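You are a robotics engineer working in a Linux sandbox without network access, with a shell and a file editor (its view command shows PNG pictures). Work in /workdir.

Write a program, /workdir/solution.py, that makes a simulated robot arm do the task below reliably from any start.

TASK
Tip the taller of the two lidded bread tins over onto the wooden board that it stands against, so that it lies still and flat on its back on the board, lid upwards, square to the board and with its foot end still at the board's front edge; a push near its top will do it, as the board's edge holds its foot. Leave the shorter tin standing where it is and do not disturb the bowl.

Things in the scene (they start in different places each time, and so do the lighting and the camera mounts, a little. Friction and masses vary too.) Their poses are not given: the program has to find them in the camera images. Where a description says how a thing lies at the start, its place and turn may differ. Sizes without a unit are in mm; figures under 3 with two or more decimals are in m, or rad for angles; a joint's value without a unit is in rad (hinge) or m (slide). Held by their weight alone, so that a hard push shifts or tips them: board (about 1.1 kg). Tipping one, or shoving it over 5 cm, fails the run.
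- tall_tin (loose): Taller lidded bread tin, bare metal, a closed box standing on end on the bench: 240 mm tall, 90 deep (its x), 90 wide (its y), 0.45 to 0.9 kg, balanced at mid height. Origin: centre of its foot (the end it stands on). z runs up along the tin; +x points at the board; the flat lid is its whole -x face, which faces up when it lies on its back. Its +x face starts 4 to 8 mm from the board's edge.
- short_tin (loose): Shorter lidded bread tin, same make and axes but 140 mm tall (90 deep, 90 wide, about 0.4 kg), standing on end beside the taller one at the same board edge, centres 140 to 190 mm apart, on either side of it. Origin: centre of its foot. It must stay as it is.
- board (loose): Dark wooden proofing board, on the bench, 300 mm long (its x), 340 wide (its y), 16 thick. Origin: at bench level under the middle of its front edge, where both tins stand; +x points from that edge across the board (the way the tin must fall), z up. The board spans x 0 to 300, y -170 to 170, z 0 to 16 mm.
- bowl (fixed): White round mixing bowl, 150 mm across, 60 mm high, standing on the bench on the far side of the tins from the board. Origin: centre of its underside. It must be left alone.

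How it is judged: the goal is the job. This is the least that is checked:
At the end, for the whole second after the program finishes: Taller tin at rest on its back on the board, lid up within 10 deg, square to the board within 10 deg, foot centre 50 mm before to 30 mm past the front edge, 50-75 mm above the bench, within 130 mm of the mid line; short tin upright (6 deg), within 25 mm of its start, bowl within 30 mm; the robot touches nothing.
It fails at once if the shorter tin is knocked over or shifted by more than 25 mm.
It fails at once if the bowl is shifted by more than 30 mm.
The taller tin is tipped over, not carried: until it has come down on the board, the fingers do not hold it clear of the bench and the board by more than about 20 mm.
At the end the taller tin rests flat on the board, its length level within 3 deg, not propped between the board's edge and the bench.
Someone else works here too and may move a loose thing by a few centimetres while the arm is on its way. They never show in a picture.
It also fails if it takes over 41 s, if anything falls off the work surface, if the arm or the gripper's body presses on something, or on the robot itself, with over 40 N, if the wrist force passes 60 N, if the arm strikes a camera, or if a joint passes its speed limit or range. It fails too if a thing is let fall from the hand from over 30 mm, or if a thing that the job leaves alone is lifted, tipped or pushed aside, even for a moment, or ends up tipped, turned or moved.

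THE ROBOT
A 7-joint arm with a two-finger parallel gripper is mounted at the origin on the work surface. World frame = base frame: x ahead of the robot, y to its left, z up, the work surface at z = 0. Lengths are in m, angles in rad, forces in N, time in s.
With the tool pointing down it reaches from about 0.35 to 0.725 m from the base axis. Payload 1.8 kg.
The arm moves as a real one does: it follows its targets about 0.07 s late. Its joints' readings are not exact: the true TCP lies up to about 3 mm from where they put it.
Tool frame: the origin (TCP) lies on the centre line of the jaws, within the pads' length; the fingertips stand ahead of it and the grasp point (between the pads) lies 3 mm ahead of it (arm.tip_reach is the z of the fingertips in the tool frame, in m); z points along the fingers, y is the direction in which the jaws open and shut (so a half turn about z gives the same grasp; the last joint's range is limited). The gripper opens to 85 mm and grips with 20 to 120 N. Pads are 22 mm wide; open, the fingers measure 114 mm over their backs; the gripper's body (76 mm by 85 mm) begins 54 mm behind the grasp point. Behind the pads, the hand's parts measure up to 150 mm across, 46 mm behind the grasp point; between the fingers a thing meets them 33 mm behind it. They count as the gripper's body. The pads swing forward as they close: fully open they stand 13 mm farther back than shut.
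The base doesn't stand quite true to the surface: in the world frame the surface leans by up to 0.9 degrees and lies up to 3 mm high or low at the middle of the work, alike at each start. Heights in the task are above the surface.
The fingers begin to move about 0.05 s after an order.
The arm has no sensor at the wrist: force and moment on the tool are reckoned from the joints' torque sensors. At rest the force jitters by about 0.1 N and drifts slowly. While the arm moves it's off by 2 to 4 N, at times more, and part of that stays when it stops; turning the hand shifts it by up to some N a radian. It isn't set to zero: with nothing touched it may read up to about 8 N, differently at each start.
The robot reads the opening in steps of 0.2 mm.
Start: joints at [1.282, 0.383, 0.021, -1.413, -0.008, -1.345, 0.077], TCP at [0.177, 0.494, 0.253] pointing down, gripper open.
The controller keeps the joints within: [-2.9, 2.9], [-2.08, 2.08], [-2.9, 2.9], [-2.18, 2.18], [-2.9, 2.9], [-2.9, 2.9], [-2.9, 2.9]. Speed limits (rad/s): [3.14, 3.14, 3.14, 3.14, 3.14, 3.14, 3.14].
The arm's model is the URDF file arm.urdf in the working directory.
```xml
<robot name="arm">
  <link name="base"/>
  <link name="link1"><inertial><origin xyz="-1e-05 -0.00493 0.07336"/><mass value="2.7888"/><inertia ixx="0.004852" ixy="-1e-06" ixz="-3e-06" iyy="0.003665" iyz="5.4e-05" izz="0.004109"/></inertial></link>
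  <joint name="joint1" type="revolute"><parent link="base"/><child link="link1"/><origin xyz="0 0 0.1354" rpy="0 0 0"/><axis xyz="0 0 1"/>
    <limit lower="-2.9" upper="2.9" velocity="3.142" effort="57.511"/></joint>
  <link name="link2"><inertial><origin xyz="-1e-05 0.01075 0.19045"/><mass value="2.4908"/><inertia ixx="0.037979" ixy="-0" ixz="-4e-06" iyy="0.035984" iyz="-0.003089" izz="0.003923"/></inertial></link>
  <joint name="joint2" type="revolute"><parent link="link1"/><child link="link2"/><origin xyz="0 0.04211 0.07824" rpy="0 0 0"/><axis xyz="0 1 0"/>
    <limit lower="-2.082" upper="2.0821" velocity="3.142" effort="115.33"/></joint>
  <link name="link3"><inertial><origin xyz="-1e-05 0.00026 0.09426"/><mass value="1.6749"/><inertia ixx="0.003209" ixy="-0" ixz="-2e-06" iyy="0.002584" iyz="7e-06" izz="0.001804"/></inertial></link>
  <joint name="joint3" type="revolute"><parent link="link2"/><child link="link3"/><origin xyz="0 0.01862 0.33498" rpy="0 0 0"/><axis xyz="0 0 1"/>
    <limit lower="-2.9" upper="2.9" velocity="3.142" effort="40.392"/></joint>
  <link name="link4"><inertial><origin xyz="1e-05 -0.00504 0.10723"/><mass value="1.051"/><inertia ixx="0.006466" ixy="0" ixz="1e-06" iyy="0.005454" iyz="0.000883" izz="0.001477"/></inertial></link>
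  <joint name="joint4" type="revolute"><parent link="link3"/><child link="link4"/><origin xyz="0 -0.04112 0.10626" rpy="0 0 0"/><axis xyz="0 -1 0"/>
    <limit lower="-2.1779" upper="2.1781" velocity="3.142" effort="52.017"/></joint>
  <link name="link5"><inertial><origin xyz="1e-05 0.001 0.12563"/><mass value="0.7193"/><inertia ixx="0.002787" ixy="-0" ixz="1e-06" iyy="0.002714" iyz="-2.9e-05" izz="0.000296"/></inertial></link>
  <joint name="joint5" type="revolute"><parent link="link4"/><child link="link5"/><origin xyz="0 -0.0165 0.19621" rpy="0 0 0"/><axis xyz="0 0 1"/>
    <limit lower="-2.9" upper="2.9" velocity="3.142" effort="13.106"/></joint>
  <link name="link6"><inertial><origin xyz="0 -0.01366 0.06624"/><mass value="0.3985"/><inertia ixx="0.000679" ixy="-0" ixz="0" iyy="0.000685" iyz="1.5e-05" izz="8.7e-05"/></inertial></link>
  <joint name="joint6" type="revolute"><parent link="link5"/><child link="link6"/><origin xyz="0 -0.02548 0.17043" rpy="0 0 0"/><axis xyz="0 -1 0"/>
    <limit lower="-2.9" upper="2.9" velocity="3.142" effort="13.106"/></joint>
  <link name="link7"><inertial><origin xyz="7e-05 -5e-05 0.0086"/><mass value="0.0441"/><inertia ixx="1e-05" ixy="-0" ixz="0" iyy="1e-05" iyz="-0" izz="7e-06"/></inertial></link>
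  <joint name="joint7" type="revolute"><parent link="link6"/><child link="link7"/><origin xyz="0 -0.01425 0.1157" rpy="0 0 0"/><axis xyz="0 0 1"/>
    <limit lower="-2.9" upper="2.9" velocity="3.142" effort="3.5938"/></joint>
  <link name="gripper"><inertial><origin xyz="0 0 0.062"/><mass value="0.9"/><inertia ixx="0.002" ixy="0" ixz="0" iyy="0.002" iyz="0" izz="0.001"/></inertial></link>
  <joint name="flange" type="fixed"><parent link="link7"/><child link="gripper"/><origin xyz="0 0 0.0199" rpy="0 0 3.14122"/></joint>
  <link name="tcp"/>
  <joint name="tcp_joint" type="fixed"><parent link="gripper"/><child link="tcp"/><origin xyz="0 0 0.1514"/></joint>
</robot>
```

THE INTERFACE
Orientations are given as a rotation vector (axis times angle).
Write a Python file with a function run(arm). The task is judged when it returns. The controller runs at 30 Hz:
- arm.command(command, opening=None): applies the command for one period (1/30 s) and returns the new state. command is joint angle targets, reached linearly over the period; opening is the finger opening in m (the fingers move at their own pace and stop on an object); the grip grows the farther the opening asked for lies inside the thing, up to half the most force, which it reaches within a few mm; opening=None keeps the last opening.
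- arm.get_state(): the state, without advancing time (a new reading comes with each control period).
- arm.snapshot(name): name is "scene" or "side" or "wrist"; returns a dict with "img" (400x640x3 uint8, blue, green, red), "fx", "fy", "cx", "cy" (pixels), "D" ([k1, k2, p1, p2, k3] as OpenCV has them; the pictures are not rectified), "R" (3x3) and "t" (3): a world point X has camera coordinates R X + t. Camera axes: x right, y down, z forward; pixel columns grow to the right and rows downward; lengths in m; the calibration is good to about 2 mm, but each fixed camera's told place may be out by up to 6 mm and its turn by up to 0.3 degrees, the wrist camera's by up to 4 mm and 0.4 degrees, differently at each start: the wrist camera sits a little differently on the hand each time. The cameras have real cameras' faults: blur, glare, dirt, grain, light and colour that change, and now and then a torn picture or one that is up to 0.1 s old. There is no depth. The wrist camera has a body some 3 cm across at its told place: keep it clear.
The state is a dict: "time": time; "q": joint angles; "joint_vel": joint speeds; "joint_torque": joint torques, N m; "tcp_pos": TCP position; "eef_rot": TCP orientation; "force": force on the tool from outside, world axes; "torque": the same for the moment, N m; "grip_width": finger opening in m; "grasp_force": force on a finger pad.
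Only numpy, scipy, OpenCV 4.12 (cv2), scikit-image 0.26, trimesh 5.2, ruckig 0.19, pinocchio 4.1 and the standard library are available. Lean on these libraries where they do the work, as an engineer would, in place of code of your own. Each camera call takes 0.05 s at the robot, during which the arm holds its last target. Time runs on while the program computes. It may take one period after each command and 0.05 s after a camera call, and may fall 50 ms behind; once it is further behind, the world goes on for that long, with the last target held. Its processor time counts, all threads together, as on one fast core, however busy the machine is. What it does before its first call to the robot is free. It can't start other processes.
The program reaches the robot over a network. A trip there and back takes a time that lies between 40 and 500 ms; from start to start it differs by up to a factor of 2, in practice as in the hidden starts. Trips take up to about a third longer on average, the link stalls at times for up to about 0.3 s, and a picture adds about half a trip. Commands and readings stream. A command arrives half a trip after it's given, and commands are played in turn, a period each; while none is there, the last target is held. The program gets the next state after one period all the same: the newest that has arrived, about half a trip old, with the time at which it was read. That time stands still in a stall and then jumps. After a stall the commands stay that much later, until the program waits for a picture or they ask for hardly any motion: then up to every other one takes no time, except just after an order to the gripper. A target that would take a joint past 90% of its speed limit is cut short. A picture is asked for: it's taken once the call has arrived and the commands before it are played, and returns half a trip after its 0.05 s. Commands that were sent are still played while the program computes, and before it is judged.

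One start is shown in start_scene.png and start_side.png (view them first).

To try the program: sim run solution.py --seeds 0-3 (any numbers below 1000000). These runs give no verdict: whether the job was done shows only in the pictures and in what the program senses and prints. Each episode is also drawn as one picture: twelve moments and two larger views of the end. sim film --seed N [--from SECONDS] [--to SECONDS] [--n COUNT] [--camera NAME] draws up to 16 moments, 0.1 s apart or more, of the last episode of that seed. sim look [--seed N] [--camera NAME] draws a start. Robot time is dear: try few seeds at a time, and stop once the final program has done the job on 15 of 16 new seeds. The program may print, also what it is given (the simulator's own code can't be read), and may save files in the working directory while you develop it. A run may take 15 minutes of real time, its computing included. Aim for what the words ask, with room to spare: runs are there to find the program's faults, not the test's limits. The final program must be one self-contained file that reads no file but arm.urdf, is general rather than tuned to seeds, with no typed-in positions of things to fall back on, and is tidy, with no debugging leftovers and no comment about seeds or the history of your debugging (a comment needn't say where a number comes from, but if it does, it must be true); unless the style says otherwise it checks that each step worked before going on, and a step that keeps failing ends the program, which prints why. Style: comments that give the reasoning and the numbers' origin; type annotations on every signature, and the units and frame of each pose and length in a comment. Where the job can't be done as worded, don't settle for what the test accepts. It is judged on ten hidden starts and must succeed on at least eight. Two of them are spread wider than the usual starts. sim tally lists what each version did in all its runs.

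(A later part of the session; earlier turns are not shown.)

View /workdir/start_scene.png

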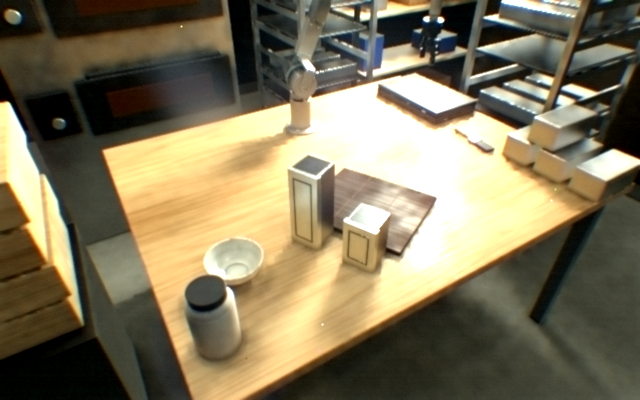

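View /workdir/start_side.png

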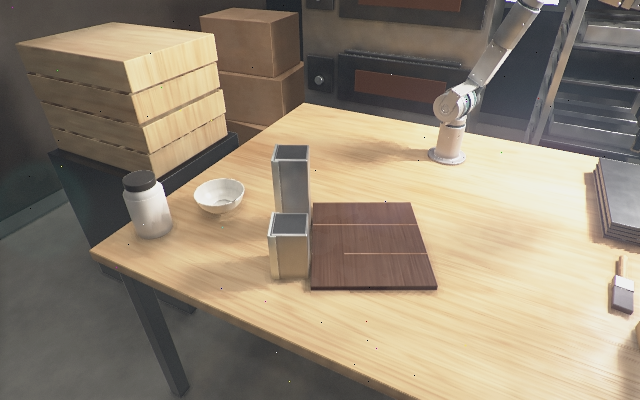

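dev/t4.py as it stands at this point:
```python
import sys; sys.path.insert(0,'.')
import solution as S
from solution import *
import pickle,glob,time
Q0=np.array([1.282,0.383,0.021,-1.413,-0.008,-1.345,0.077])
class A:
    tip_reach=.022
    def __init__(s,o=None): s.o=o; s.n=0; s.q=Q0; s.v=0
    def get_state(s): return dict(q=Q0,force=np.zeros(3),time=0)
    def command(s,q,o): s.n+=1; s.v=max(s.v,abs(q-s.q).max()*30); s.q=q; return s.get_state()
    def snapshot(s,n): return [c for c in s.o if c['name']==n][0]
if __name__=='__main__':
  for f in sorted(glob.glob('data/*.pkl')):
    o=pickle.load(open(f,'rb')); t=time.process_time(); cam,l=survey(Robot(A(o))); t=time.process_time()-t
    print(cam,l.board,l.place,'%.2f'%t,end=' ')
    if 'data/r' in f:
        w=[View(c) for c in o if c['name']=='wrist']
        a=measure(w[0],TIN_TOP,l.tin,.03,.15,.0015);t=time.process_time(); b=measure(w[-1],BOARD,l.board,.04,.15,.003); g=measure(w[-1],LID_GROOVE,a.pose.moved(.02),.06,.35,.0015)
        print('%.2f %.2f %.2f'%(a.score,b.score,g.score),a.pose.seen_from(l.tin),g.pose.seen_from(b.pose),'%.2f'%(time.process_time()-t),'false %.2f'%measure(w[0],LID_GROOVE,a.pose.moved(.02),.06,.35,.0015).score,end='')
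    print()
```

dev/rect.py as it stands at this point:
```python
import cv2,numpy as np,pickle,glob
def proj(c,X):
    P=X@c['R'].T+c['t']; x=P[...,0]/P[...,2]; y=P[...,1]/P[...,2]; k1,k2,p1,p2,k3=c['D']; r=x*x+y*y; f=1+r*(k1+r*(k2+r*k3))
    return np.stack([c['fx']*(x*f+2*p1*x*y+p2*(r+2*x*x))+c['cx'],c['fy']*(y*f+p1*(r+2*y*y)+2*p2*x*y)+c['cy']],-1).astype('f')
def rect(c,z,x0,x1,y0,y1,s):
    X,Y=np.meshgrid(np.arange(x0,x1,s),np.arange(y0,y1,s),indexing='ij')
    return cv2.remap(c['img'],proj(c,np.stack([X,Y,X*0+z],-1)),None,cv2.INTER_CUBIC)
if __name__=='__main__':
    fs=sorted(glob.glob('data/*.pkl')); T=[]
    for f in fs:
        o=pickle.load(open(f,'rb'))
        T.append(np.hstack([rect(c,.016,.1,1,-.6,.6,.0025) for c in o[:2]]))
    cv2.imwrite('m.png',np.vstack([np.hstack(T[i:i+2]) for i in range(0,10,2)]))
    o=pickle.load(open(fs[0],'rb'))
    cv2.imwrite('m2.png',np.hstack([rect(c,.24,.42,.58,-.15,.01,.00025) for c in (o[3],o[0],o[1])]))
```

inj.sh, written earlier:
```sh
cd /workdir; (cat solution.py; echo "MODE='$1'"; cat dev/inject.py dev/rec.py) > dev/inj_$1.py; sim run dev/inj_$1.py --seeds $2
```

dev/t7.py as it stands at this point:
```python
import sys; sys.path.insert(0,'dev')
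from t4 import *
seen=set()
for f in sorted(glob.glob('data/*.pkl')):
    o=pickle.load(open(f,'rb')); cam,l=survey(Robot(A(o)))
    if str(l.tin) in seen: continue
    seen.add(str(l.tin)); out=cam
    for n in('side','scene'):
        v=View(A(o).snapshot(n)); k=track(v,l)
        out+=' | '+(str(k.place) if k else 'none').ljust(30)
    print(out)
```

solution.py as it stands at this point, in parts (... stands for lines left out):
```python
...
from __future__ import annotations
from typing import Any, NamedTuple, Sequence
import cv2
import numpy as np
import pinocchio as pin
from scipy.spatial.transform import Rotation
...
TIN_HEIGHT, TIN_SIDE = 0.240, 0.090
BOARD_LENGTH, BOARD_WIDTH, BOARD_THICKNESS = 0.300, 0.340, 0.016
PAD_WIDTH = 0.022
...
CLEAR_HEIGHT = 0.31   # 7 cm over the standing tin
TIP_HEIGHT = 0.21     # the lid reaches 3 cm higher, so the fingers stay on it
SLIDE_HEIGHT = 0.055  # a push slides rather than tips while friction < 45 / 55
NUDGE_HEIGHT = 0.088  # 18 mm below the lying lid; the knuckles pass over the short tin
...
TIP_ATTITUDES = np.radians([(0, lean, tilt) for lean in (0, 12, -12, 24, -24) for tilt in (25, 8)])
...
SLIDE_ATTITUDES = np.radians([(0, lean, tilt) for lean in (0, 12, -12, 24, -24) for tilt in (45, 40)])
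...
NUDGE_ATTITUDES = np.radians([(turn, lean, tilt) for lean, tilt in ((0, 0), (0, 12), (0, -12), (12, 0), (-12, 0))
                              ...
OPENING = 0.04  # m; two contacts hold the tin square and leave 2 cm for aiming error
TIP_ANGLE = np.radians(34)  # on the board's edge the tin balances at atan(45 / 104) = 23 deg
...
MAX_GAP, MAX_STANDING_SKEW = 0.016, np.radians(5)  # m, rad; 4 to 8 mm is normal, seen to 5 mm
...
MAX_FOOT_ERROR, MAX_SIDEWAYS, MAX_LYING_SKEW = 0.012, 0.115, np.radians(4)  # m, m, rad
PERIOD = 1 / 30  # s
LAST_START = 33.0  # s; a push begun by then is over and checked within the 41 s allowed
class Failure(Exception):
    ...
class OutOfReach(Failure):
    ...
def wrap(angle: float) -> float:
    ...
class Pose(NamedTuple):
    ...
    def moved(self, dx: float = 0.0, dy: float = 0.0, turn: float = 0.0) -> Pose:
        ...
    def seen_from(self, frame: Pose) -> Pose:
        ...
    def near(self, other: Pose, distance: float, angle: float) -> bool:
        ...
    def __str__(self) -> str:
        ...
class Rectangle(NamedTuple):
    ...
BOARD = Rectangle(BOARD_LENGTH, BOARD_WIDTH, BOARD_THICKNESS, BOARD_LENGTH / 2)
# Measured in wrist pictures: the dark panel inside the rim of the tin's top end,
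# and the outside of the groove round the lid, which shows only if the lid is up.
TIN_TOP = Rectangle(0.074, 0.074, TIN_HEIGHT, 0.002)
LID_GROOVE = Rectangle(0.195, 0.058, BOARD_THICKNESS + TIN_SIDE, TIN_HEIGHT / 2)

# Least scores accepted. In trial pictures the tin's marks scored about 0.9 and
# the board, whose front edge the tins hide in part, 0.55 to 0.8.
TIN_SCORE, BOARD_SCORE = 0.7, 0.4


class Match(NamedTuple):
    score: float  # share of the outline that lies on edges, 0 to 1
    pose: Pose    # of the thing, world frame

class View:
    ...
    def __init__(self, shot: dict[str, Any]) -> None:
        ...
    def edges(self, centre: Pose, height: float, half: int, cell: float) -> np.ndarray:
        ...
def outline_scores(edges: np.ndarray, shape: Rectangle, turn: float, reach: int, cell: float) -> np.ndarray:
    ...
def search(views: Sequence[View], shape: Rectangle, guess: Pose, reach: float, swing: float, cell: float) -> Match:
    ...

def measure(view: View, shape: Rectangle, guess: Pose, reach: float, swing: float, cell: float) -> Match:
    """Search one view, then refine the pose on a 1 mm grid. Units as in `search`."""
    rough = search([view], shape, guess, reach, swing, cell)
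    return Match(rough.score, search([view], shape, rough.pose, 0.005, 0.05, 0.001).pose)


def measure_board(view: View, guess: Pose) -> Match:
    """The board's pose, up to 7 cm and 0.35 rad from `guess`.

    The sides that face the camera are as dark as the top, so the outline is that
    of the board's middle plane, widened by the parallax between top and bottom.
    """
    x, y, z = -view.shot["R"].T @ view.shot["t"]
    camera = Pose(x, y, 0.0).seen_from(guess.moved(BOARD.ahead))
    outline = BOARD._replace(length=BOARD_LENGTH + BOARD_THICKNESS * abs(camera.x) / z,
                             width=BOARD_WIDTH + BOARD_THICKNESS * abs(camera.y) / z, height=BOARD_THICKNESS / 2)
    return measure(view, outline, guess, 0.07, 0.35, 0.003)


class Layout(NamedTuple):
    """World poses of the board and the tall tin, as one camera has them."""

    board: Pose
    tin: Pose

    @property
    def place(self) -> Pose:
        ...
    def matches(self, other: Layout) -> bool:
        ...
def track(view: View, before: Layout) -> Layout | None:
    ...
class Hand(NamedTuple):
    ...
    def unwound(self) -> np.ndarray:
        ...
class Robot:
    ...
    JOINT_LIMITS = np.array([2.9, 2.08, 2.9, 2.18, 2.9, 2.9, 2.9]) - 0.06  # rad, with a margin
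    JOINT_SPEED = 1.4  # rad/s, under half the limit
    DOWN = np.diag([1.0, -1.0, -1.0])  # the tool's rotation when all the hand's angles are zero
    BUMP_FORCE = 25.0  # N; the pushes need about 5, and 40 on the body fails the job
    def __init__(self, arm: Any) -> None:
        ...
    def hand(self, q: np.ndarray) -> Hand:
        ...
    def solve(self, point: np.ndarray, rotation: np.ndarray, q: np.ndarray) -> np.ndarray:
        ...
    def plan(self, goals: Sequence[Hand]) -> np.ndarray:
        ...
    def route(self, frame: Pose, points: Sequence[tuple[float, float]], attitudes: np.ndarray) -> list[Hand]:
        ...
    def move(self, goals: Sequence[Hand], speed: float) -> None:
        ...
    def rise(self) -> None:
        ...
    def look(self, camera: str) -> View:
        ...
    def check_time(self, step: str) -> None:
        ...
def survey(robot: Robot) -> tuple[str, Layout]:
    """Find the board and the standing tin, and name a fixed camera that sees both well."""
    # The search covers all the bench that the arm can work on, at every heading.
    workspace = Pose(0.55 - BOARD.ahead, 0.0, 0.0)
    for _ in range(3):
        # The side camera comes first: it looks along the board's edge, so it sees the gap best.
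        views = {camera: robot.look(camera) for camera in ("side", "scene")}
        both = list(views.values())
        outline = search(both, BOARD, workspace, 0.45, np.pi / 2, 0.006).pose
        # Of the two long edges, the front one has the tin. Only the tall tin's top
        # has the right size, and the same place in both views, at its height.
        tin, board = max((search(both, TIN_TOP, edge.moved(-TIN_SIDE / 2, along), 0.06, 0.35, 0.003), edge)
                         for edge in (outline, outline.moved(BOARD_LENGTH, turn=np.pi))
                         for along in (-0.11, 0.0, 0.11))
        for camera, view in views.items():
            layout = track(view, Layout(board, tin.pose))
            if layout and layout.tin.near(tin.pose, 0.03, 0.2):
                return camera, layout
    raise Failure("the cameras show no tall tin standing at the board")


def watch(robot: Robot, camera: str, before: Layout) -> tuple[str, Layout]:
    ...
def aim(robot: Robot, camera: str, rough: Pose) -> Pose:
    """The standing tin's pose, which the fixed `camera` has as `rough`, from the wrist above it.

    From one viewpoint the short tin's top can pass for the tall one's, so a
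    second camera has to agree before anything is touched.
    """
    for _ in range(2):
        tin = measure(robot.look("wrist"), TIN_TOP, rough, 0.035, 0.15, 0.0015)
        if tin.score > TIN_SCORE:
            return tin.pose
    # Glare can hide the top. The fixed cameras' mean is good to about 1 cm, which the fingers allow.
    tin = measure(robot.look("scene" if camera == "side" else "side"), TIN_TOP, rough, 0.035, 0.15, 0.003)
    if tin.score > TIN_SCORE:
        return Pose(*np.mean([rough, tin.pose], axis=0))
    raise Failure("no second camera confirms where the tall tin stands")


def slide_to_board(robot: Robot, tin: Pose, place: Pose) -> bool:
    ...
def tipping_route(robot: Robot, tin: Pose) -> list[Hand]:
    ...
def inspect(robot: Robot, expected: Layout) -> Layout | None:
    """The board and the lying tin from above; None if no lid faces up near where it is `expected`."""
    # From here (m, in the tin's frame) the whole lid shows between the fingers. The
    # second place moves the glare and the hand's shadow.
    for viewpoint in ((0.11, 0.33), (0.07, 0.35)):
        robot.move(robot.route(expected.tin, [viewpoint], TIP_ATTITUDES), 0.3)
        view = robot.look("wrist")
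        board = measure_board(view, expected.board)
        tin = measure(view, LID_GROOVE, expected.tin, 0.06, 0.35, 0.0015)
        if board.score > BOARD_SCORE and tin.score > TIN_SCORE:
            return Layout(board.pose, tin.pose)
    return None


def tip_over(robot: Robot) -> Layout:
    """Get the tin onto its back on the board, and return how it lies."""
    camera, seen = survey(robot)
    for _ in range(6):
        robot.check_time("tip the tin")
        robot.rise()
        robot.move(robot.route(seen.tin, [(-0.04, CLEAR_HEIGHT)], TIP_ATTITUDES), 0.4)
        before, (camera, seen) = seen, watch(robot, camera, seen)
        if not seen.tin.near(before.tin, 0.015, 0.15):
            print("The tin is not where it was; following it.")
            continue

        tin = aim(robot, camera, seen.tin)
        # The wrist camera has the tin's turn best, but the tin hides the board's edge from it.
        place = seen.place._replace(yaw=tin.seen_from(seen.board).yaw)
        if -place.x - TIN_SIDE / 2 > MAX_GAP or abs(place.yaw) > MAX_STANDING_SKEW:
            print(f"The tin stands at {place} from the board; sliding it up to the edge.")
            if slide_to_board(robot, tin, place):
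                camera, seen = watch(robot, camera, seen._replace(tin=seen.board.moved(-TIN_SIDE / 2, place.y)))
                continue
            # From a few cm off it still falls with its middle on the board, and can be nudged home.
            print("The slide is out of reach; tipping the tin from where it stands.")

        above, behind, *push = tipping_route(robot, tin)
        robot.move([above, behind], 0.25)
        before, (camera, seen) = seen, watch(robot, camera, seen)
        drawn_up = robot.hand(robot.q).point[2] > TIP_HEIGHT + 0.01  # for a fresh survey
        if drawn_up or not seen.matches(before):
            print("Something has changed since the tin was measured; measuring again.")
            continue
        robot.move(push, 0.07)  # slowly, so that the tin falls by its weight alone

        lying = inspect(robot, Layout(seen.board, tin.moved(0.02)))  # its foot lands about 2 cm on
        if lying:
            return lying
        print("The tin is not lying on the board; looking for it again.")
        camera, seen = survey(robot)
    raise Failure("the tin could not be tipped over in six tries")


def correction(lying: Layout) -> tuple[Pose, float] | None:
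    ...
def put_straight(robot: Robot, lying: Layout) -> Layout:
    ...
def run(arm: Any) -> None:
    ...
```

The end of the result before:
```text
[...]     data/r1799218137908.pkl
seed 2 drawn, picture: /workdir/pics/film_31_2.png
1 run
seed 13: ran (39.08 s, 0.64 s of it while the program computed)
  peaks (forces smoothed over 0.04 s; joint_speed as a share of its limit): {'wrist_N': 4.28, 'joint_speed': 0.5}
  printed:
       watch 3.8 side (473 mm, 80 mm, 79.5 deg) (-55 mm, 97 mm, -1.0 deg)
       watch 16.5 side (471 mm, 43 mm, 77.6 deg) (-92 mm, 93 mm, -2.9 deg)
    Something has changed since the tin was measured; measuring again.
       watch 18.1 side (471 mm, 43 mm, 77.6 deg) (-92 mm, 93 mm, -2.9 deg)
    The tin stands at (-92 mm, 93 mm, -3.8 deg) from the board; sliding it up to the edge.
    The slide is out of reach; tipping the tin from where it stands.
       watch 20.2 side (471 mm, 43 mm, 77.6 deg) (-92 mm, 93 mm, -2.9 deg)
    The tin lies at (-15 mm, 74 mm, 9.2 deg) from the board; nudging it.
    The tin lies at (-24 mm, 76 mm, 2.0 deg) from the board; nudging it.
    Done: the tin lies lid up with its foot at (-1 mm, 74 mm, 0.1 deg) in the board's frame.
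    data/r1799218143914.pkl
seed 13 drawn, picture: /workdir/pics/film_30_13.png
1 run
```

```bash
cd /workdir; python3 - <<'E'
s=open('solution.py').read()
a="        lying = inspect(robot, Layout(seen.board, tin.moved(0.02)))  # its foot lands about 2 cm on\n"
assert a in s
s=s.replace(a,"        # In trials the foot landed 15 to 40 mm before the board's edge.\n        lying = inspect(robot, Layout(seen.board, tin.moved(-place.x - 0.03, turn=-place.yaw)))\n")
open('solution.py','w').write(s)
E
cat > dev/t8.py <<'E'
import sys; sys.path.insert(0,'dev')
from t4 import *
from rect import proj
seen=set()
for f in sorted(glob.glob('data/*.pkl')):
    o=pickle.load(open(f,'rb')); cam,l=survey(Robot(A(o)))
    k=(round(l.tin.x,2),round(l.tin.y,2))
    if k in seen: continue
    seen.add(k); out=str(l.tin).ljust(30)
    for n,mode in(('side','all'),('scene','all'),('side','top')):
        c=dict(A(o).snapshot(n)); c['img']=c['img'].copy()
        if mode=='all': c['img'][:]=100
        else: cv2.fillPoly(c['img'],[proj(c,np.array([[*l.tin.moved(a*.048,b*.048)[:2],.24] for a,b in((1,1),(1,-1),(-1,-1),(-1,1))])).astype(np.int32)],(255,255,255))
        try: c2,l2=survey(Robot(A([c]+o))); out+=f' | {c2} {l2.tin.near(l.tin,.03,.1)} {l2.board.near(l.board,.03,.1)}'
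        except Failure: out+=' | FAIL'
    v=View(A(o).snapshot('scene')); b=search([v],BOARD,Pose(.4,0,0),.45,np.pi/2,.006)
    print(out,'%.2f'%b.score,b.pose.moved(.15).seen_from(l.board.moved(.15)),'%.2f %.2f'%(measure_board(v,l.board).score,measure(v,TIN_TOP,l.tin,.03,.2,.003).score))
E
python3 dev/t8.py
```

```text
(495 mm, -98 mm, 69.0 deg)     | FAIL | side True True | scene True True 0.59 (-9 mm, 32 mm, -87.8 deg) 0.71 0.89
(526 mm, -44 mm, 114.0 deg)    | FAIL | side True True | scene True True 0.66 (-13 mm, -31 mm, -87.7 deg) 0.57 0.93
(491 mm, 43 mm, 70.5 deg)      | scene True True | side True True | scene True True 0.60 (2 mm, -5 mm, -1.0 deg) 0.71 0.85
(546 mm, 18 mm, 82.0 deg)      | scene True True | side True True | scene True True 0.54 (-6 mm, -11 mm, -0.7 deg) 0.54 0.94
(423 mm, -81 mm, 94.5 deg)     | scene True True | side True True | scene True True 0.74 (-11 mm, -13 mm, 178.1 deg) 0.66 0.92
(530 mm, -163 mm, 70.1 deg)    | scene True True | side True True | scene True True 0.71 (-8 mm, 3 mm, 0.2 deg) 0.73 0.95
(463 mm, 136 mm, 79.9 deg)     | FAIL | side True True | FAIL 0.55 (-8 mm, -38 mm, -89.5 deg) 0.71 0.64
(636 mm, -79 mm, 85.1 deg)     | FAIL | side True True | FAIL 0.58 (-13 mm, -10 mm, -0.5 deg) 0.63 0.14
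(425 mm, -126 mm, 76.0 deg)    | scene True True | side True True | scene True True 0.69 (-3 mm, -23 mm, 1.5 deg) 0.72 0.94
(578 mm, -163 mm, 69.0 deg)    | scene True True | side True True | scene True True 0.74 (-8 mm, -11 mm, 0.2 deg) 0.74 0.96
(585 mm, -48 mm, 106.7 deg)    | scene True True | side True True | scene True True 0.57 (-11 mm, -31 mm, 177.1 deg) 0.50 0.89
(574 mm, -166 mm, 106.5 deg)   | FAIL | side True True | scene True True 0.62 (-2 mm, -30 mm, -91.5 deg) 0.61 0.96
(529 mm, -49 mm, 75.0 deg)     | scene True True | side True True | scene True True 0.79 (-6 mm, -29 mm, -1.4 deg) 0.70 0.93
(473 mm, 80 mm, 79.5 deg)      | scene True True | side True True | scene True True 0.62 (-13 mm, -25 mm, 0.5 deg) 0.56 0.80
```

```bash
cd /workdir; python3 - <<'E'
s=open('solution.py').read()
a=s.index("        outline = search(both, BOARD"); b=s.index("        for camera, view in views.items():")
s=s[:a]+'''        middle = search(both, BOARD, workspace, 0.45, np.pi / 2, 0.006).pose.moved(BOARD.ahead)
        # The board is nearly square, so the tin tells which edge is the front. Only the
        # tall tin's top has the right size, and the same place in both views, at its height.
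        edges = [middle.moved(turn=quarter * np.pi / 2).moved(-BOARD.ahead) for quarter in range(4)]
        tin, board = max((search(both, TIN_TOP, edge.moved(-TIN_SIDE / 2, along), 0.06, 0.35, 0.003), edge)
                         for edge in edges for along in (-0.11, 0.0, 0.11))
'''+s[b:]
open('solution.py','w').write(s)
E
python3 dev/t8.py | cut -c1-90; sh dev/inj.sh scene 1
```

```text
(495 mm, -98 mm, 69.0 deg)     | scene True True | side True True | scene True True 0.59 (
(526 mm, -44 mm, 114.0 deg)    | scene True True | side True True | scene True True 0.66 (
(491 mm, 43 mm, 70.5 deg)      | scene True True | side True True | scene True True 0.60 (
(546 mm, 18 mm, 82.0 deg)      | scene True True | side True True | scene True True 0.54 (
(423 mm, -81 mm, 94.5 deg)     | scene True True | side True True | scene True True 0.74 (
(530 mm, -163 mm, 70.1 deg)    | scene True True | side True True | scene True True 0.71 (
(463 mm, 136 mm, 79.9 deg)     | FAIL | side True True | FAIL 0.55 (-8 mm, -38 mm, -89.5 d
(636 mm, -79 mm, 85.1 deg)     | FAIL | side True True | FAIL 0.58 (-13 mm, -10 mm, -0.5 d
(425 mm, -126 mm, 76.0 deg)    | scene True True | side True True | scene True True 0.69 (
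(578 mm, -163 mm, 69.0 deg)    | scene True True | side True True | scene True True 0.74 (
(585 mm, -48 mm, 106.7 deg)    | scene True True | side True True | scene True True 0.57 (
(574 mm, -166 mm, 106.5 deg)   | scene True True | side True True | scene True True 0.62 (
(529 mm, -49 mm, 75.0 deg)     | scene True True | side True True | scene True True 0.79 (
(473 mm, 80 mm, 79.5 deg)      | scene True True | side True True | scene True True 0.62 (
seed 1: ran (24.76 s, 2.24 s of it while the program computed)
  peaks (forces smoothed over 0.04 s; joint_speed as a share of its limit): {'wrist_N': 4.42, 'joint_speed': 0.45}
  printed:
       watch 4.0 scene (528 mm, -46 mm, 117.0 deg) (-53 mm, 69 mm, 1.5 deg)
       watch 7.5 scene (528 mm, -46 mm, 117.0 deg) (-53 mm, 70 mm, 1.5 deg)
    Something has changed since the tin was measured; measuring again.
       watch 8.3 scene (528 mm, -46 mm, 117.0 deg) (-53 mm, 69 mm, 1.5 deg)
       watch 12.3 scene (528 mm, -46 mm, 117.0 deg) (-53 mm, 70 mm, 1.5 deg)
    Something has changed since the tin was measured; measuring again.
       watch 13.1 scene (528 mm, -46 mm, 117.0 deg) (-53 mm, 69 mm, 1.5 deg)
       watch 16.7 scene (529 mm, -47 mm, 117.0 deg) (-54 mm, 70 mm, 1.5 deg)
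    Something has changed since the tin was measured; measuring again.
       watch 17.4 scene (528 mm, -46 mm, 117.0 deg) (-52 mm, 69 mm, 1.5 deg)
       watch 21.0 scene (528 mm, -46 mm, 117.0 deg) (-53 mm, 70 mm, 1.5 deg)
    Something has changed since the tin was measured; measuring again.
       watch 21.8 scene (528 mm, -46 mm, 117.0 deg) (-53 mm, 69 mm, 1.5 deg)
    Stopped: no second camera confirms where the tall tin stands.
    data/r1799218246103.pkl
seed 1 drawn, picture: /workdir/pics/film_33_1.png
1 run
```

```bash
cd /workdir; cat > dev/t9.py <<'E'
import sys; sys.path.insert(0,'dev')
from t4 import *
o=pickle.load(open('data/r1799218246103.pkl','rb')); g=Pose(.528,-.046,np.radians(117)); T=[]
for c in o:
    if c['name']=='wrist':
        r=[]
        for off,med in((20,1),(10,1),(5,1),(20,0),(10,0),(5,0)):
            v=View(c); gr=cv2.cvtColor(c['img'],6); gr=cv2.medianBlur(gr,3) if med else gr
            v.log_grey=np.log(gr.astype('f')+off); r.append(round(measure(v,TIN_TOP,g,.035,.15,.0015).score,2))
        print(r,c['img'].mean()); T.append(c['img'])
cv2.imwrite('m.png',np.vstack([np.hstack(T[:3]),np.hstack(T[3:6])]))
seen=set()
for f in sorted(glob.glob('data/r*.pkl')):
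    o=pickle.load(open(f,'rb')); w=[c for c in o if c['name']=='wrist']
    if not w: continue
    cam,l=survey(Robot(A(o))); k=(round(l.tin.x,2),round(l.tin.y,2))
    if k in seen: continue
    seen.add(k); r=[]
    for off in(20,8):
        def V(c):
            v=View(c); v.log_grey=np.log(np.exp(v.log_grey)-20+off); return v
        r+=[measure(V(w[0]),TIN_TOP,l.tin,.035,.15,.0015).score,measure(V(w[-1]),TIN_TOP,l.tin,.035,.15,.0015).score,measure(V(w[-1]),LID_GROOVE,l.tin.moved(.02),.06,.35,.0015).score,measure(V(w[0]),LID_GROOVE,l.tin.moved(.02),.06,.35,.0015).score]
    print(np.round(r,2))
E
python3 dev/t9.py
```

View /workdir/m.png

```text
[0.73, 0.74, 0.75, 0.73, 0.74, 0.75] 71.2580703125
[0.71, 0.72, 0.73, 0.7, 0.71, 0.72] 71.46680598958334
[0.73, 0.74, 0.74, 0.74, 0.75, 0.75] 70.30116015625
[0.72, 0.73, 0.73, 0.72, 0.73, 0.74] 71.47147526041667
[0.72, 0.74, 0.74, 0.73, 0.74, 0.75] 71.13188020833333
[0.7, 0.71, 0.72, 0.7, 0.71, 0.72] 71.23325390625
[0.72, 0.74, 0.74, 0.73, 0.75, 0.75] 70.16235677083333
[0.8  0.25 0.97 0.37 0.83 0.26 0.97 0.39]
[0.95 0.26 0.82 0.38 0.96 0.26 0.83 0.38]
[0.91 0.32 0.97 0.53 0.92 0.33 0.97 0.54]
[0.95 0.25 0.95 0.52 0.97 0.27 0.96 0.53]
[0.97 0.26 0.87 0.47 0.98 0.27 0.87 0.51]
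[0.95 0.21 0.96 0.39 0.96 0.22 0.97 0.39]
[0.96 0.28 0.84 0.39 0.96 0.29 0.85 0.4 ]
[0.98 0.27 0.85 0.42 0.98 0.27 0.86 0.44]
[0.91 0.29 0.91 0.4  0.92 0.29 0.91 0.41]
[0.87 0.27 0.93 0.41 0.88 0.27 0.94 0.42]
[0.97 0.26 0.93 0.41 0.98 0.26 0.93 0.42]
[0.97 0.31 0.94 0.31 0.97 0.31 0.94 0.32]
[0.98 0.24 0.92 0.42 0.98 0.26 0.94 0.46]
[0.94 0.29 0.93 0.37 0.95 0.3  0.94 0.37]
```

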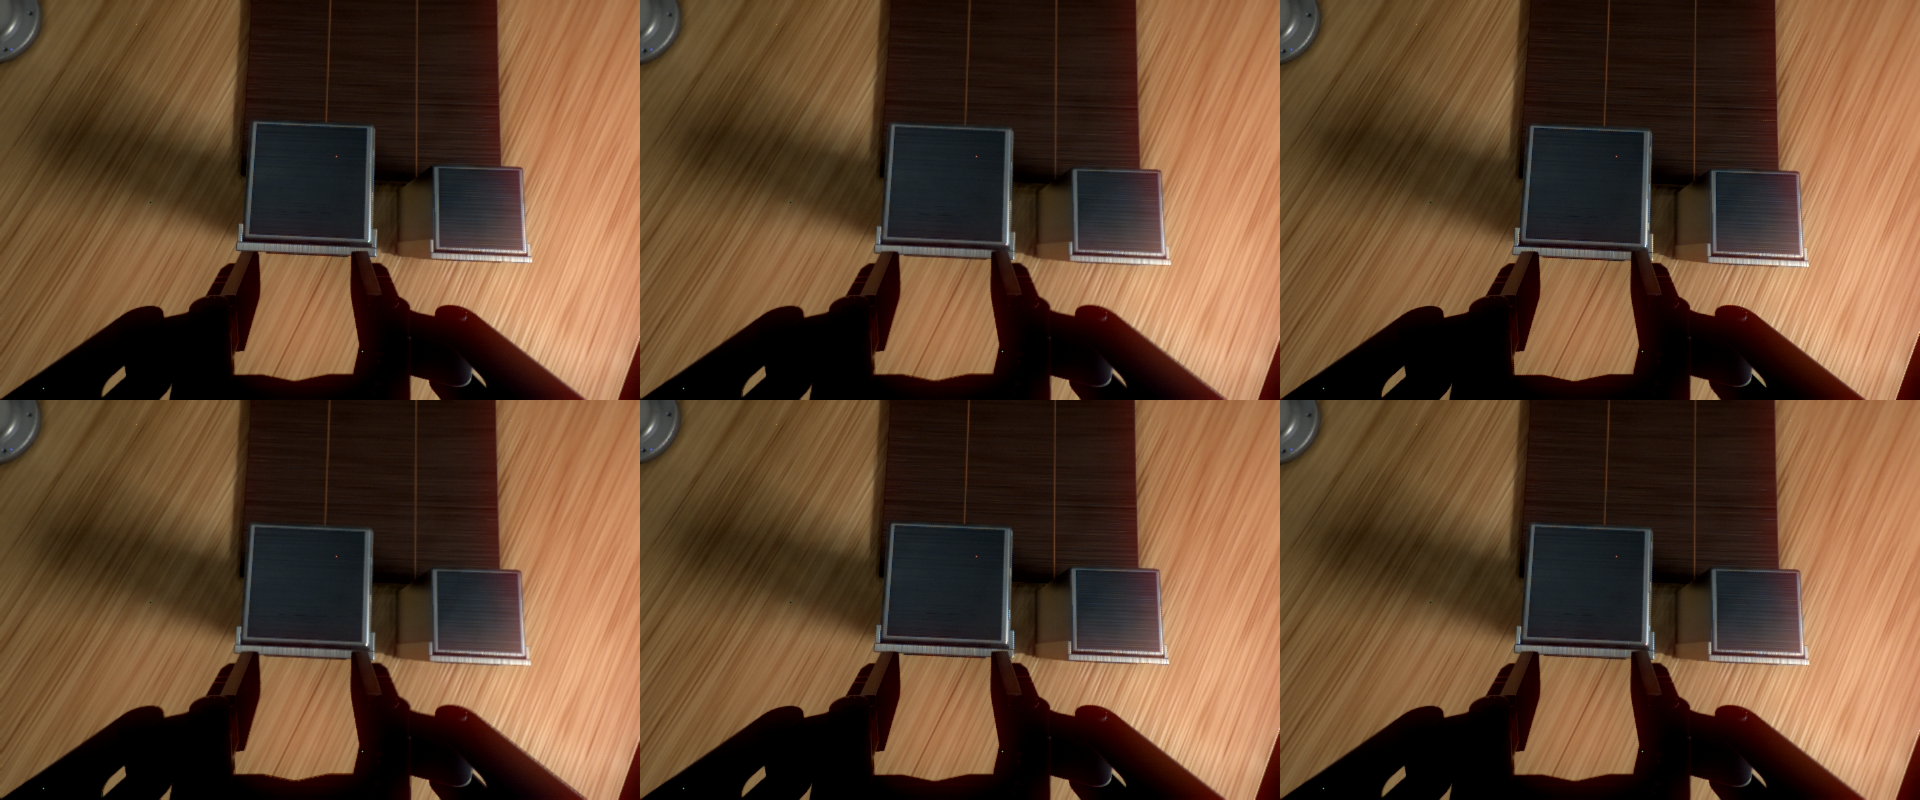

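```bash
cd /workdir; python3 - <<'E'
s=open('solution.py').read()
def rep(a,b,n=1):
    global s
    assert s.count(a)==n,(a,s.count(a)); s=s.replace(a,b)
rep('''def measure_board(''','''def measure_close(view: View, shape: Rectangle, guess: Pose, reach: float, swing: float) -> Match:
    """Measure a mark on the tin in a wrist picture, within `reach` (m) and `swing` (rad) of `guess`.

    Bench, arm and camera mount may each be 3 to 4 mm out in height. From so
    near that changes the mark's size by a cell, so three heights are tried.
    """
    return max(measure(view, shape._replace(height=shape.height + error), guess, reach, swing, 0.0015)
               for error in (-0.007, 0.0, 0.007))


def measure_board(''')
rep('measure(robot.look("wrist"), TIN_TOP, rough, 0.035, 0.15, 0.0015)','measure_close(robot.look("wrist"), TIN_TOP, rough, 0.035, 0.15)')
rep('measure(view, LID_GROOVE, expected.tin, 0.06, 0.35, 0.0015)','measure_close(view, LID_GROOVE, expected.tin, 0.06, 0.35)')
rep("        robot.move(robot.route(seen.tin, [(-0.04, CLEAR_HEIGHT)]","        # Over the lid's edge, the wrist camera sees the whole top ahead of the fingers.\n        robot.move(robot.route(seen.tin, [(-TIN_SIDE / 2, CLEAR_HEIGHT)]")
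rep('''        drawn_up = robot.hand(robot.q).point[2] > TIP_HEIGHT + 0.01  # for a fresh survey
        if drawn_up or not seen.matches(before):
''','''        if not seen.matches(before):
''')
rep('''        robot.move(push, 0.07)''','''        if robot.hand(robot.q).point[2] > TIP_HEIGHT + 0.01:  # the hand hid the tin and rose for the look
            robot.move([behind], 0.25)
        robot.move(push, 0.07)''')
rep("TIN_SCORE, BOARD_SCORE = 0.7, 0.4","TIN_SCORE, BOARD_SCORE = 0.65, 0.4")
rep("0.55 to 0.8.","0.5 to 0.8.")
open('solution.py','w').write(s)
E
cat > dev/t9.py <<'E'
import sys; sys.path.insert(0,'dev')
from t4 import *
seen=set()
for f in sorted(glob.glob('data/r*.pkl'))[::-1]:
    o=pickle.load(open(f,'rb')); w=[View(c) for c in o if c['name']=='wrist']
    if not w: continue
    cam,l=survey(Robot(A(o))); k=(round(l.tin.x,2),round(l.tin.y,2))
    if k in seen: continue
    seen.add(k); t=time.process_time()
    r=[measure_close(w[0],TIN_TOP,l.tin,.035,.15),measure_close(w[-1],TIN_TOP,l.tin,.035,.15),measure_close(w[-1],LID_GROOVE,l.tin.moved(.02),.06,.35),measure_close(w[0],LID_GROOVE,l.tin.moved(.02),.06,.35),measure_board(w[-1],l.board)]
    print(np.round([m.score for m in r],2),r[2].pose.seen_from(r[4].pose),round(time.process_time()-t,2))
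E
python3 dev/t9.py; sh dev/inj.sh scene 1
```

```text
[0.91 0.91 0.4  0.39 0.46] (16 mm, 92 mm, -0.3 deg) 0.21
[0.95 0.27 0.97 0.37 0.62] (-2 mm, 74 mm, -0.2 deg) 0.2
[0.91 0.26 0.97 0.42 0.69] (-5 mm, 85 mm, -0.5 deg) 0.21
[0.97 0.31 0.97 0.31 0.68] (-5 mm, -97 mm, 0.0 deg) 0.2
[0.96 0.96 0.42 0.42 0.55] (93 mm, -121 mm, -0.9 deg) 0.22
[0.54 0.3  0.92 0.34 0.7 ] (-1 mm, 62 mm, -0.3 deg) 0.21
[0.98 0.25 0.98 0.43 0.55] (-3 mm, 97 mm, -0.8 deg) 0.21
[0.98 0.26 0.96 0.42 0.69] (-7 mm, -89 mm, -0.0 deg) 0.2
[0.98 0.28 0.96 0.42 0.53] (-40 mm, -88 mm, 0.2 deg) 0.22
[0.97 0.28 0.93 0.44 0.67] (-41 mm, 89 mm, -0.0 deg) 0.21
[0.98 0.26 0.96 0.48 0.7 ] (-29 mm, 76 mm, -1.3 deg) 0.22
[0.97 0.26 0.98 0.54 0.71] (-39 mm, -92 mm, 1.0 deg) 0.22
[0.96 0.32 0.97 0.58 0.67] (-34 mm, 88 mm, -1.0 deg) 0.21
[0.96 0.26 0.86 0.38 0.73] (-33 mm, 96 mm, -0.7 deg) 0.21
seed 1: ran (26.47 s, 1.1 s of it while the program computed)
  peaks (forces smoothed over 0.04 s; joint_speed as a share of its limit): {'wrist_N': 2.8, 'joint_speed': 0.46}
  printed:
       watch 4.0 scene (528 mm, -46 mm, 117.0 deg) (-53 mm, 69 mm, 1.5 deg)
       watch 7.5 scene (528 mm, -46 mm, 116.0 deg) (-53 mm, 70 mm, 0.5 deg)
    The tin lies at (-38 mm, 76 mm, -0.8 deg) from the board; nudging it.
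    The tin lies at (-36 mm, 48 mm, -0.6 deg) from the board; nudging it.
    Done: the tin lies lid up with its foot at (-5 mm, 47 mm, -0.6 deg) in the board's frame.
    data/r1799218329323.pkl
seed 1 drawn, picture: /workdir/pics/film_34_1.png
1 run
```

```bash
cd /workdir; python3 - <<'E'
s=open('solution.py').read()
a=s.index("    The sides that face the camera are as dark"); b=s.index("class Layout(")
s=s[:a]+'''    The sides that face the camera are as dark as the top, so they widen the
    outline by the parallax between their upper and lower edges.
    """
    x, y, z = -view.shot["R"].T @ view.shot["t"]
    camera = np.array(Pose(x, y, 0.0).seen_from(guess.moved(BOARD.ahead))[:2])  # m, from the board's middle
    half = np.array([BOARD_LENGTH, BOARD_WIDTH]) / 2
    dx, dy = (camera - np.clip(camera, -half, half)) * BOARD_THICKNESS / z
    outline = BOARD._replace(length=BOARD_LENGTH + abs(dx), width=BOARD_WIDTH + abs(dy))
    found = measure(view, outline, guess, 0.07, 0.35, 0.003)
    return Match(found.score, found.pose.moved(-dx / 2, -dy / 2))


'''+s[b:]
open('solution.py','w').write(s)
E
python3 dev/t9.py; python3 dev/t7.py; sed -n '18,75p;395,520p' solution.py; awk 'length>120' solution.py
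```

```text
[0.91 0.25 0.95 0.39 0.7 ] (-2 mm, 45 mm, -0.1 deg) 0.2
[0.95 0.27 0.97 0.37 0.66] (1 mm, 70 mm, -0.4 deg) 0.2
[0.91 0.26 0.97 0.42 0.7 ] (-2 mm, 83 mm, -0.5 deg) 0.21
[0.97 0.31 0.97 0.31 0.71] (-2 mm, -89 mm, 0.0 deg) 0.2
[0.96 0.96 0.42 0.42 0.62] (94 mm, -121 mm, -0.9 deg) 0.21
[0.54 0.3  0.92 0.34 0.7 ] (2 mm, 60 mm, 0.2 deg) 0.2
[0.98 0.25 0.98 0.43 0.55] (2 mm, 93 mm, -2.0 deg) 0.2
[0.98 0.26 0.96 0.42 0.7 ] (-5 mm, -89 mm, 0.2 deg) 0.2
[0.98 0.28 0.96 0.42 0.61] (-38 mm, -82 mm, -0.0 deg) 0.21
[0.97 0.28 0.93 0.44 0.72] (-40 mm, 84 mm, -0.0 deg) 0.2
[0.98 0.26 0.96 0.48 0.7 ] (-28 mm, 74 mm, -0.8 deg) 0.17
[0.97 0.26 0.98 0.54 0.72] (-36 mm, -92 mm, 1.2 deg) 0.16
[0.96 0.32 0.97 0.58 0.68] (-31 mm, 85 mm, -0.2 deg) 0.16
[0.96 0.26 0.86 0.38 0.74] (-29 mm, 95 mm, -0.5 deg) 0.16
side | (-52 mm, 93 mm, 0.7 deg)       | (-58 mm, 98 mm, 1.7 deg)      
side | (-50 mm, 71 mm, 1.0 deg)       | (-50 mm, 72 mm, 0.2 deg)      
side | (-50 mm, 82 mm, -1.0 deg)      | (-52 mm, 91 mm, -1.0 deg)     
side | (-54 mm, -84 mm, 0.5 deg)      | (-51 mm, -83 mm, -0.8 deg)    
side | (-46 mm, 73 mm, -1.4 deg)      | (-49 mm, 69 mm, 0.5 deg)      
side | (-45 mm, 88 mm, -1.9 deg)      | (-54 mm, 88 mm, -1.7 deg)     
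side | (-51 mm, 81 mm, 1.9 deg)       | none                          
side | (-49 mm, -77 mm, -0.5 deg)     | none                          
side | (-52 mm, 96 mm, 1.0 deg)       | (-55 mm, 93 mm, 1.7 deg)      
side | (-56 mm, -70 mm, 0.0 deg)      | (-51 mm, -72 mm, -0.5 deg)    
side | (-49 mm, -82 mm, -0.1 deg)     | (-47 mm, -82 mm, -0.1 deg)    
side | (-48 mm, -75 mm, 0.0 deg)      | (-50 mm, -66 mm, 1.4 deg)     
side | (-50 mm, 94 mm, -1.4 deg)      | (-49 mm, 86 mm, -0.7 deg)     
side | (-53 mm, 100 mm, -1.0 deg)     | (-50 mm, 96 mm, 1.9 deg)      
side | (-50 mm, 71 mm, 1.0 deg)       | (-51 mm, 71 mm, 0.5 deg)      
side | (-48 mm, -74 mm, 0.0 deg)      | (-50 mm, -66 mm, 1.4 deg)     

from typing import Any, NamedTuple, Sequence

import cv2
import numpy as np
import pinocchio as pin
from scipy.spatial.transform import Rotation

cv2.setNumThreads(1)  # every thread's time is charged, so more would gain nothing

# Sizes given by the task, m.
TIN_HEIGHT, TIN_SIDE = 0.240, 0.090
BOARD_LENGTH, BOARD_WIDTH, BOARD_THICKNESS = 0.300, 0.340, 0.016
PAD_WIDTH = 0.022

# Fingertip heights above the bench, m.
CLEAR_HEIGHT = 0.31   # 7 cm over the standing tin
TIP_HEIGHT = 0.21     # the lid reaches 3 cm higher, so the fingers stay on it
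SLIDE_HEIGHT = 0.055  # a push slides rather than tips while friction < 45 / 55
NUDGE_HEIGHT = 0.088  # 18 mm below the lying lid; the knuckles pass over the short tin

# Attitudes of the hand for each kind of push, best first; the later ones gain reach.
# Each is (turn, lean, tilt) in rad, from fingers down and jaws across the push. Tilt
# points the fingers forward, which keeps the hand's body and camera back. Lean is
# about the line of the push, so both fingertips still meet an upright face.
# A tilt of 25 deg also points the wrist camera nearly straight down.
TIP_ATTITUDES = np.radians([(0, lean, tilt) for lean in (0, 12, -12, 24, -24) for tilt in (25, 8)])
# At a tilt of 40 deg the camera is still over 2 cm from the lid, which rises beside it.
SLIDE_ATTITUDES = np.radians([(0, lean, tilt) for lean in (0, 12, -12, 24, -24) for tilt in (45, 40)])
# More than 12 deg would bring a knuckle down beside the short tin.
NUDGE_ATTITUDES = np.radians([(turn, lean, tilt) for lean, tilt in ((0, 0), (0, 12), (0, -12), (12, 0), (-12, 0))
                              for turn in (0, 180)])

OPENING = 0.04  # m; two contacts hold the tin square and leave 2 cm for aiming error
TIP_ANGLE = np.radians(34)  # on the board's edge the tin balances at atan(45 / 104) = 23 deg

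# How a standing tin may differ from "against the board" and still be tipped.
MAX_GAP, MAX_STANDING_SKEW = 0.016, np.radians(5)  # m, rad; 4 to 8 mm is normal, seen to 5 mm
# How the lying tin may differ from the goal: well inside the task's limits.
MAX_FOOT_ERROR, MAX_SIDEWAYS, MAX_LYING_SKEW = 0.012, 0.115, np.radians(4)  # m, m, rad

PERIOD = 1 / 30  # s
LAST_START = 33.0  # s; a push begun by then is over and checked within the 41 s allowed


class Failure(Exception):
    """A step could not be done; the message says why."""


class OutOfReach(Failure):
    """No joint path follows the motion asked for."""


def wrap(angle: float) -> float:
    """The same direction as `angle`, between -pi and pi (rad)."""
    return (angle + np.pi) % (2 * np.pi) - np.pi


    workspace = Pose(0.55 - BOARD.ahead, 0.0, 0.0)
    for _ in range(3):
        # The side camera comes first: it looks along the board's edge, so it sees the gap best.
        views = {camera: robot.look(camera) for camera in ("side", "scene")}
        both = list(views.values())
        middle = search(both, BOARD, workspace, 0.45, np.pi / 2, 0.006).pose.moved(BOARD.ahead)
        # The board is nearly square, so the tin tells which edge is the front. Only the
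        # tall tin's top has the right size, and the same place in both views, at its height.
        edges = [middle.moved(turn=quarter * np.pi / 2).moved(-BOARD.ahead) for quarter in range(4)]
        tin, board = max((search(both, TIN_TOP, edge.moved(-TIN_SIDE / 2, along), 0.06, 0.35, 0.003), edge)
                         for edge in edges for along in (-0.11, 0.0, 0.11))
        for camera, view in views.items():
            layout = track(view, Layout(board, tin.pose))
            if layout and layout.tin.near(tin.pose, 0.03, 0.2):
                return camera, layout
    raise Failure("the cameras show no tall tin standing at the board")


def watch(robot: Robot, camera: str, before: Layout) -> tuple[str, Layout]:
    """Look again with the same fixed camera; if it has lost the things, survey afresh."""
    for _ in range(2):  # a picture may be torn
        layout = track(robot.look(camera), before)
        if layout:
            return camera, layout
    robot.rise()
    return survey(robot)


def aim(robot: Robot, camera: str, rough: Pose) -> Pose:
    """The standing tin's pose, which the fixed `camera` has as `rough`, from the wrist above it.

    From one viewpoint the short tin's top can pass for the tall one's, so a
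    second camera has to agree before anything is touched.
    """
    for _ in range(2):
        tin = measure_close(robot.look("wrist"), TIN_TOP, rough, 0.035, 0.15)
        if tin.score > TIN_SCORE:
            return tin.pose
    # Glare can hide the top. The fixed cameras' mean is good to about 1 cm, which the fingers allow.
    tin = measure(robot.look("scene" if camera == "side" else "side"), TIN_TOP, rough, 0.035, 0.15, 0.003)
    if tin.score > TIN_SCORE:
        return Pose(*np.mean([rough, tin.pose], axis=0))
    raise Failure("no second camera confirms where the tall tin stands")


def slide_to_board(robot: Robot, tin: Pose, place: Pose) -> bool:
    """Push the standing tin square and up to the board's edge; False if that is out of reach.

    `place` is `tin` in the board's frame.
    """
    frame = tin.moved(turn=-place.yaw)  # at the tin, square to the board
    start = -TIN_SIDE / 2 * (1 + abs(np.sin(place.yaw))) - 0.025  # m, behind its rearmost corner
    end = -place.x - TIN_SIDE - 0.003  # m, the lid's x with 3 mm left at the board
    try:
        above, behind, pushed, back, clear = robot.route(
            frame, [(start, CLEAR_HEIGHT), (start, SLIDE_HEIGHT), (end, SLIDE_HEIGHT),
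                    (end - 0.03, SLIDE_HEIGHT), (end - 0.03, CLEAR_HEIGHT)], SLIDE_ATTITUDES)
    except OutOfReach:
        return False
    robot.move([above, behind], 0.3)
    robot.move([pushed], 0.05)
    robot.move([back, clear], 0.3)
    return True


def tipping_route(robot: Robot, tin: Pose) -> list[Hand]:
    """Above the stand-off, the stand-off 4 cm behind the lid, then the push."""
    stand_off = -TIN_SIDE / 2 - 0.04
    # The touched point of the lid circles the foot's front edge. Following it
    # keeps the pads from rubbing, which would press the foot down or drag it.
    arc = [(TIN_SIDE / 2 - TIN_SIDE * np.cos(angle) + TIP_HEIGHT * np.sin(angle),
            TIP_HEIGHT * np.cos(angle) + TIN_SIDE * np.sin(angle)) for angle in np.linspace(0, TIP_ANGLE, 12)]
    return robot.route(tin, [(stand_off, CLEAR_HEIGHT), (stand_off, TIP_HEIGHT), *arc], TIP_ATTITUDES)


def inspect(robot: Robot, expected: Layout) -> Layout | None:
    """The board and the lying tin from above; None if no lid faces up near where it is `expected`."""
    # From here (m, in the tin's frame) the whole lid shows between the fingers. The
    # second place moves the glare and the hand's shadow.
    for viewpoint in ((0.11, 0.33), (0.07, 0.35)):
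        robot.move(robot.route(expected.tin, [viewpoint], TIP_ATTITUDES), 0.3)
        view = robot.look("wrist")
        board = measure_board(view, expected.board)
        tin = measure_close(view, LID_GROOVE, expected.tin, 0.06, 0.35)
        if board.score > BOARD_SCORE and tin.score > TIN_SCORE:
            return Layout(board.pose, tin.pose)
    return None


def tip_over(robot: Robot) -> Layout:
    """Get the tin onto its back on the board, and return how it lies."""
    camera, seen = survey(robot)
    for _ in range(6):
        robot.check_time("tip the tin")
        robot.rise()
        # Over the lid's edge, the wrist camera sees the whole top ahead of the fingers.
        robot.move(robot.route(seen.tin, [(-TIN_SIDE / 2, CLEAR_HEIGHT)], TIP_ATTITUDES), 0.4)
        before, (camera, seen) = seen, watch(robot, camera, seen)
        if not seen.tin.near(before.tin, 0.015, 0.15):
            print("The tin is not where it was; following it.")
            continue

        tin = aim(robot, camera, seen.tin)
        # The wrist camera has the tin's turn best, but the tin hides the board's edge from it.
        place = seen.place._replace(yaw=tin.seen_from(seen.board).yaw)
        if -place.x - TIN_SIDE / 2 > MAX_GAP or abs(place.yaw) > MAX_STANDING_SKEW:
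            print(f"The tin stands at {place} from the board; sliding it up to the edge.")
            if slide_to_board(robot, tin, place):
                camera, seen = watch(robot, camera, seen._replace(tin=seen.board.moved(-TIN_SIDE / 2, place.y)))
                continue
            # From a few cm off it still falls with its middle on the board, and can be nudged home.
            print("The slide is out of reach; tipping the tin from where it stands.")

        above, behind, *push = tipping_route(robot, tin)
        robot.move([above, behind], 0.25)
        before, (camera, seen) = seen, watch(robot, camera, seen)
        if not seen.matches(before):
            print("Something has changed since the tin was measured; measuring again.")
            continue
        if robot.hand(robot.q).point[2] > TIP_HEIGHT + 0.01:  # the hand hid the tin and rose for the look
            robot.move([behind], 0.25)
        robot.move(push, 0.07)  # slowly, so that the tin falls by its weight alone

        # In trials the foot landed 15 to 40 mm before the board's edge.
        lying = inspect(robot, Layout(seen.board, tin.moved(-place.x - 0.03, turn=-place.yaw)))
        if lying:
```

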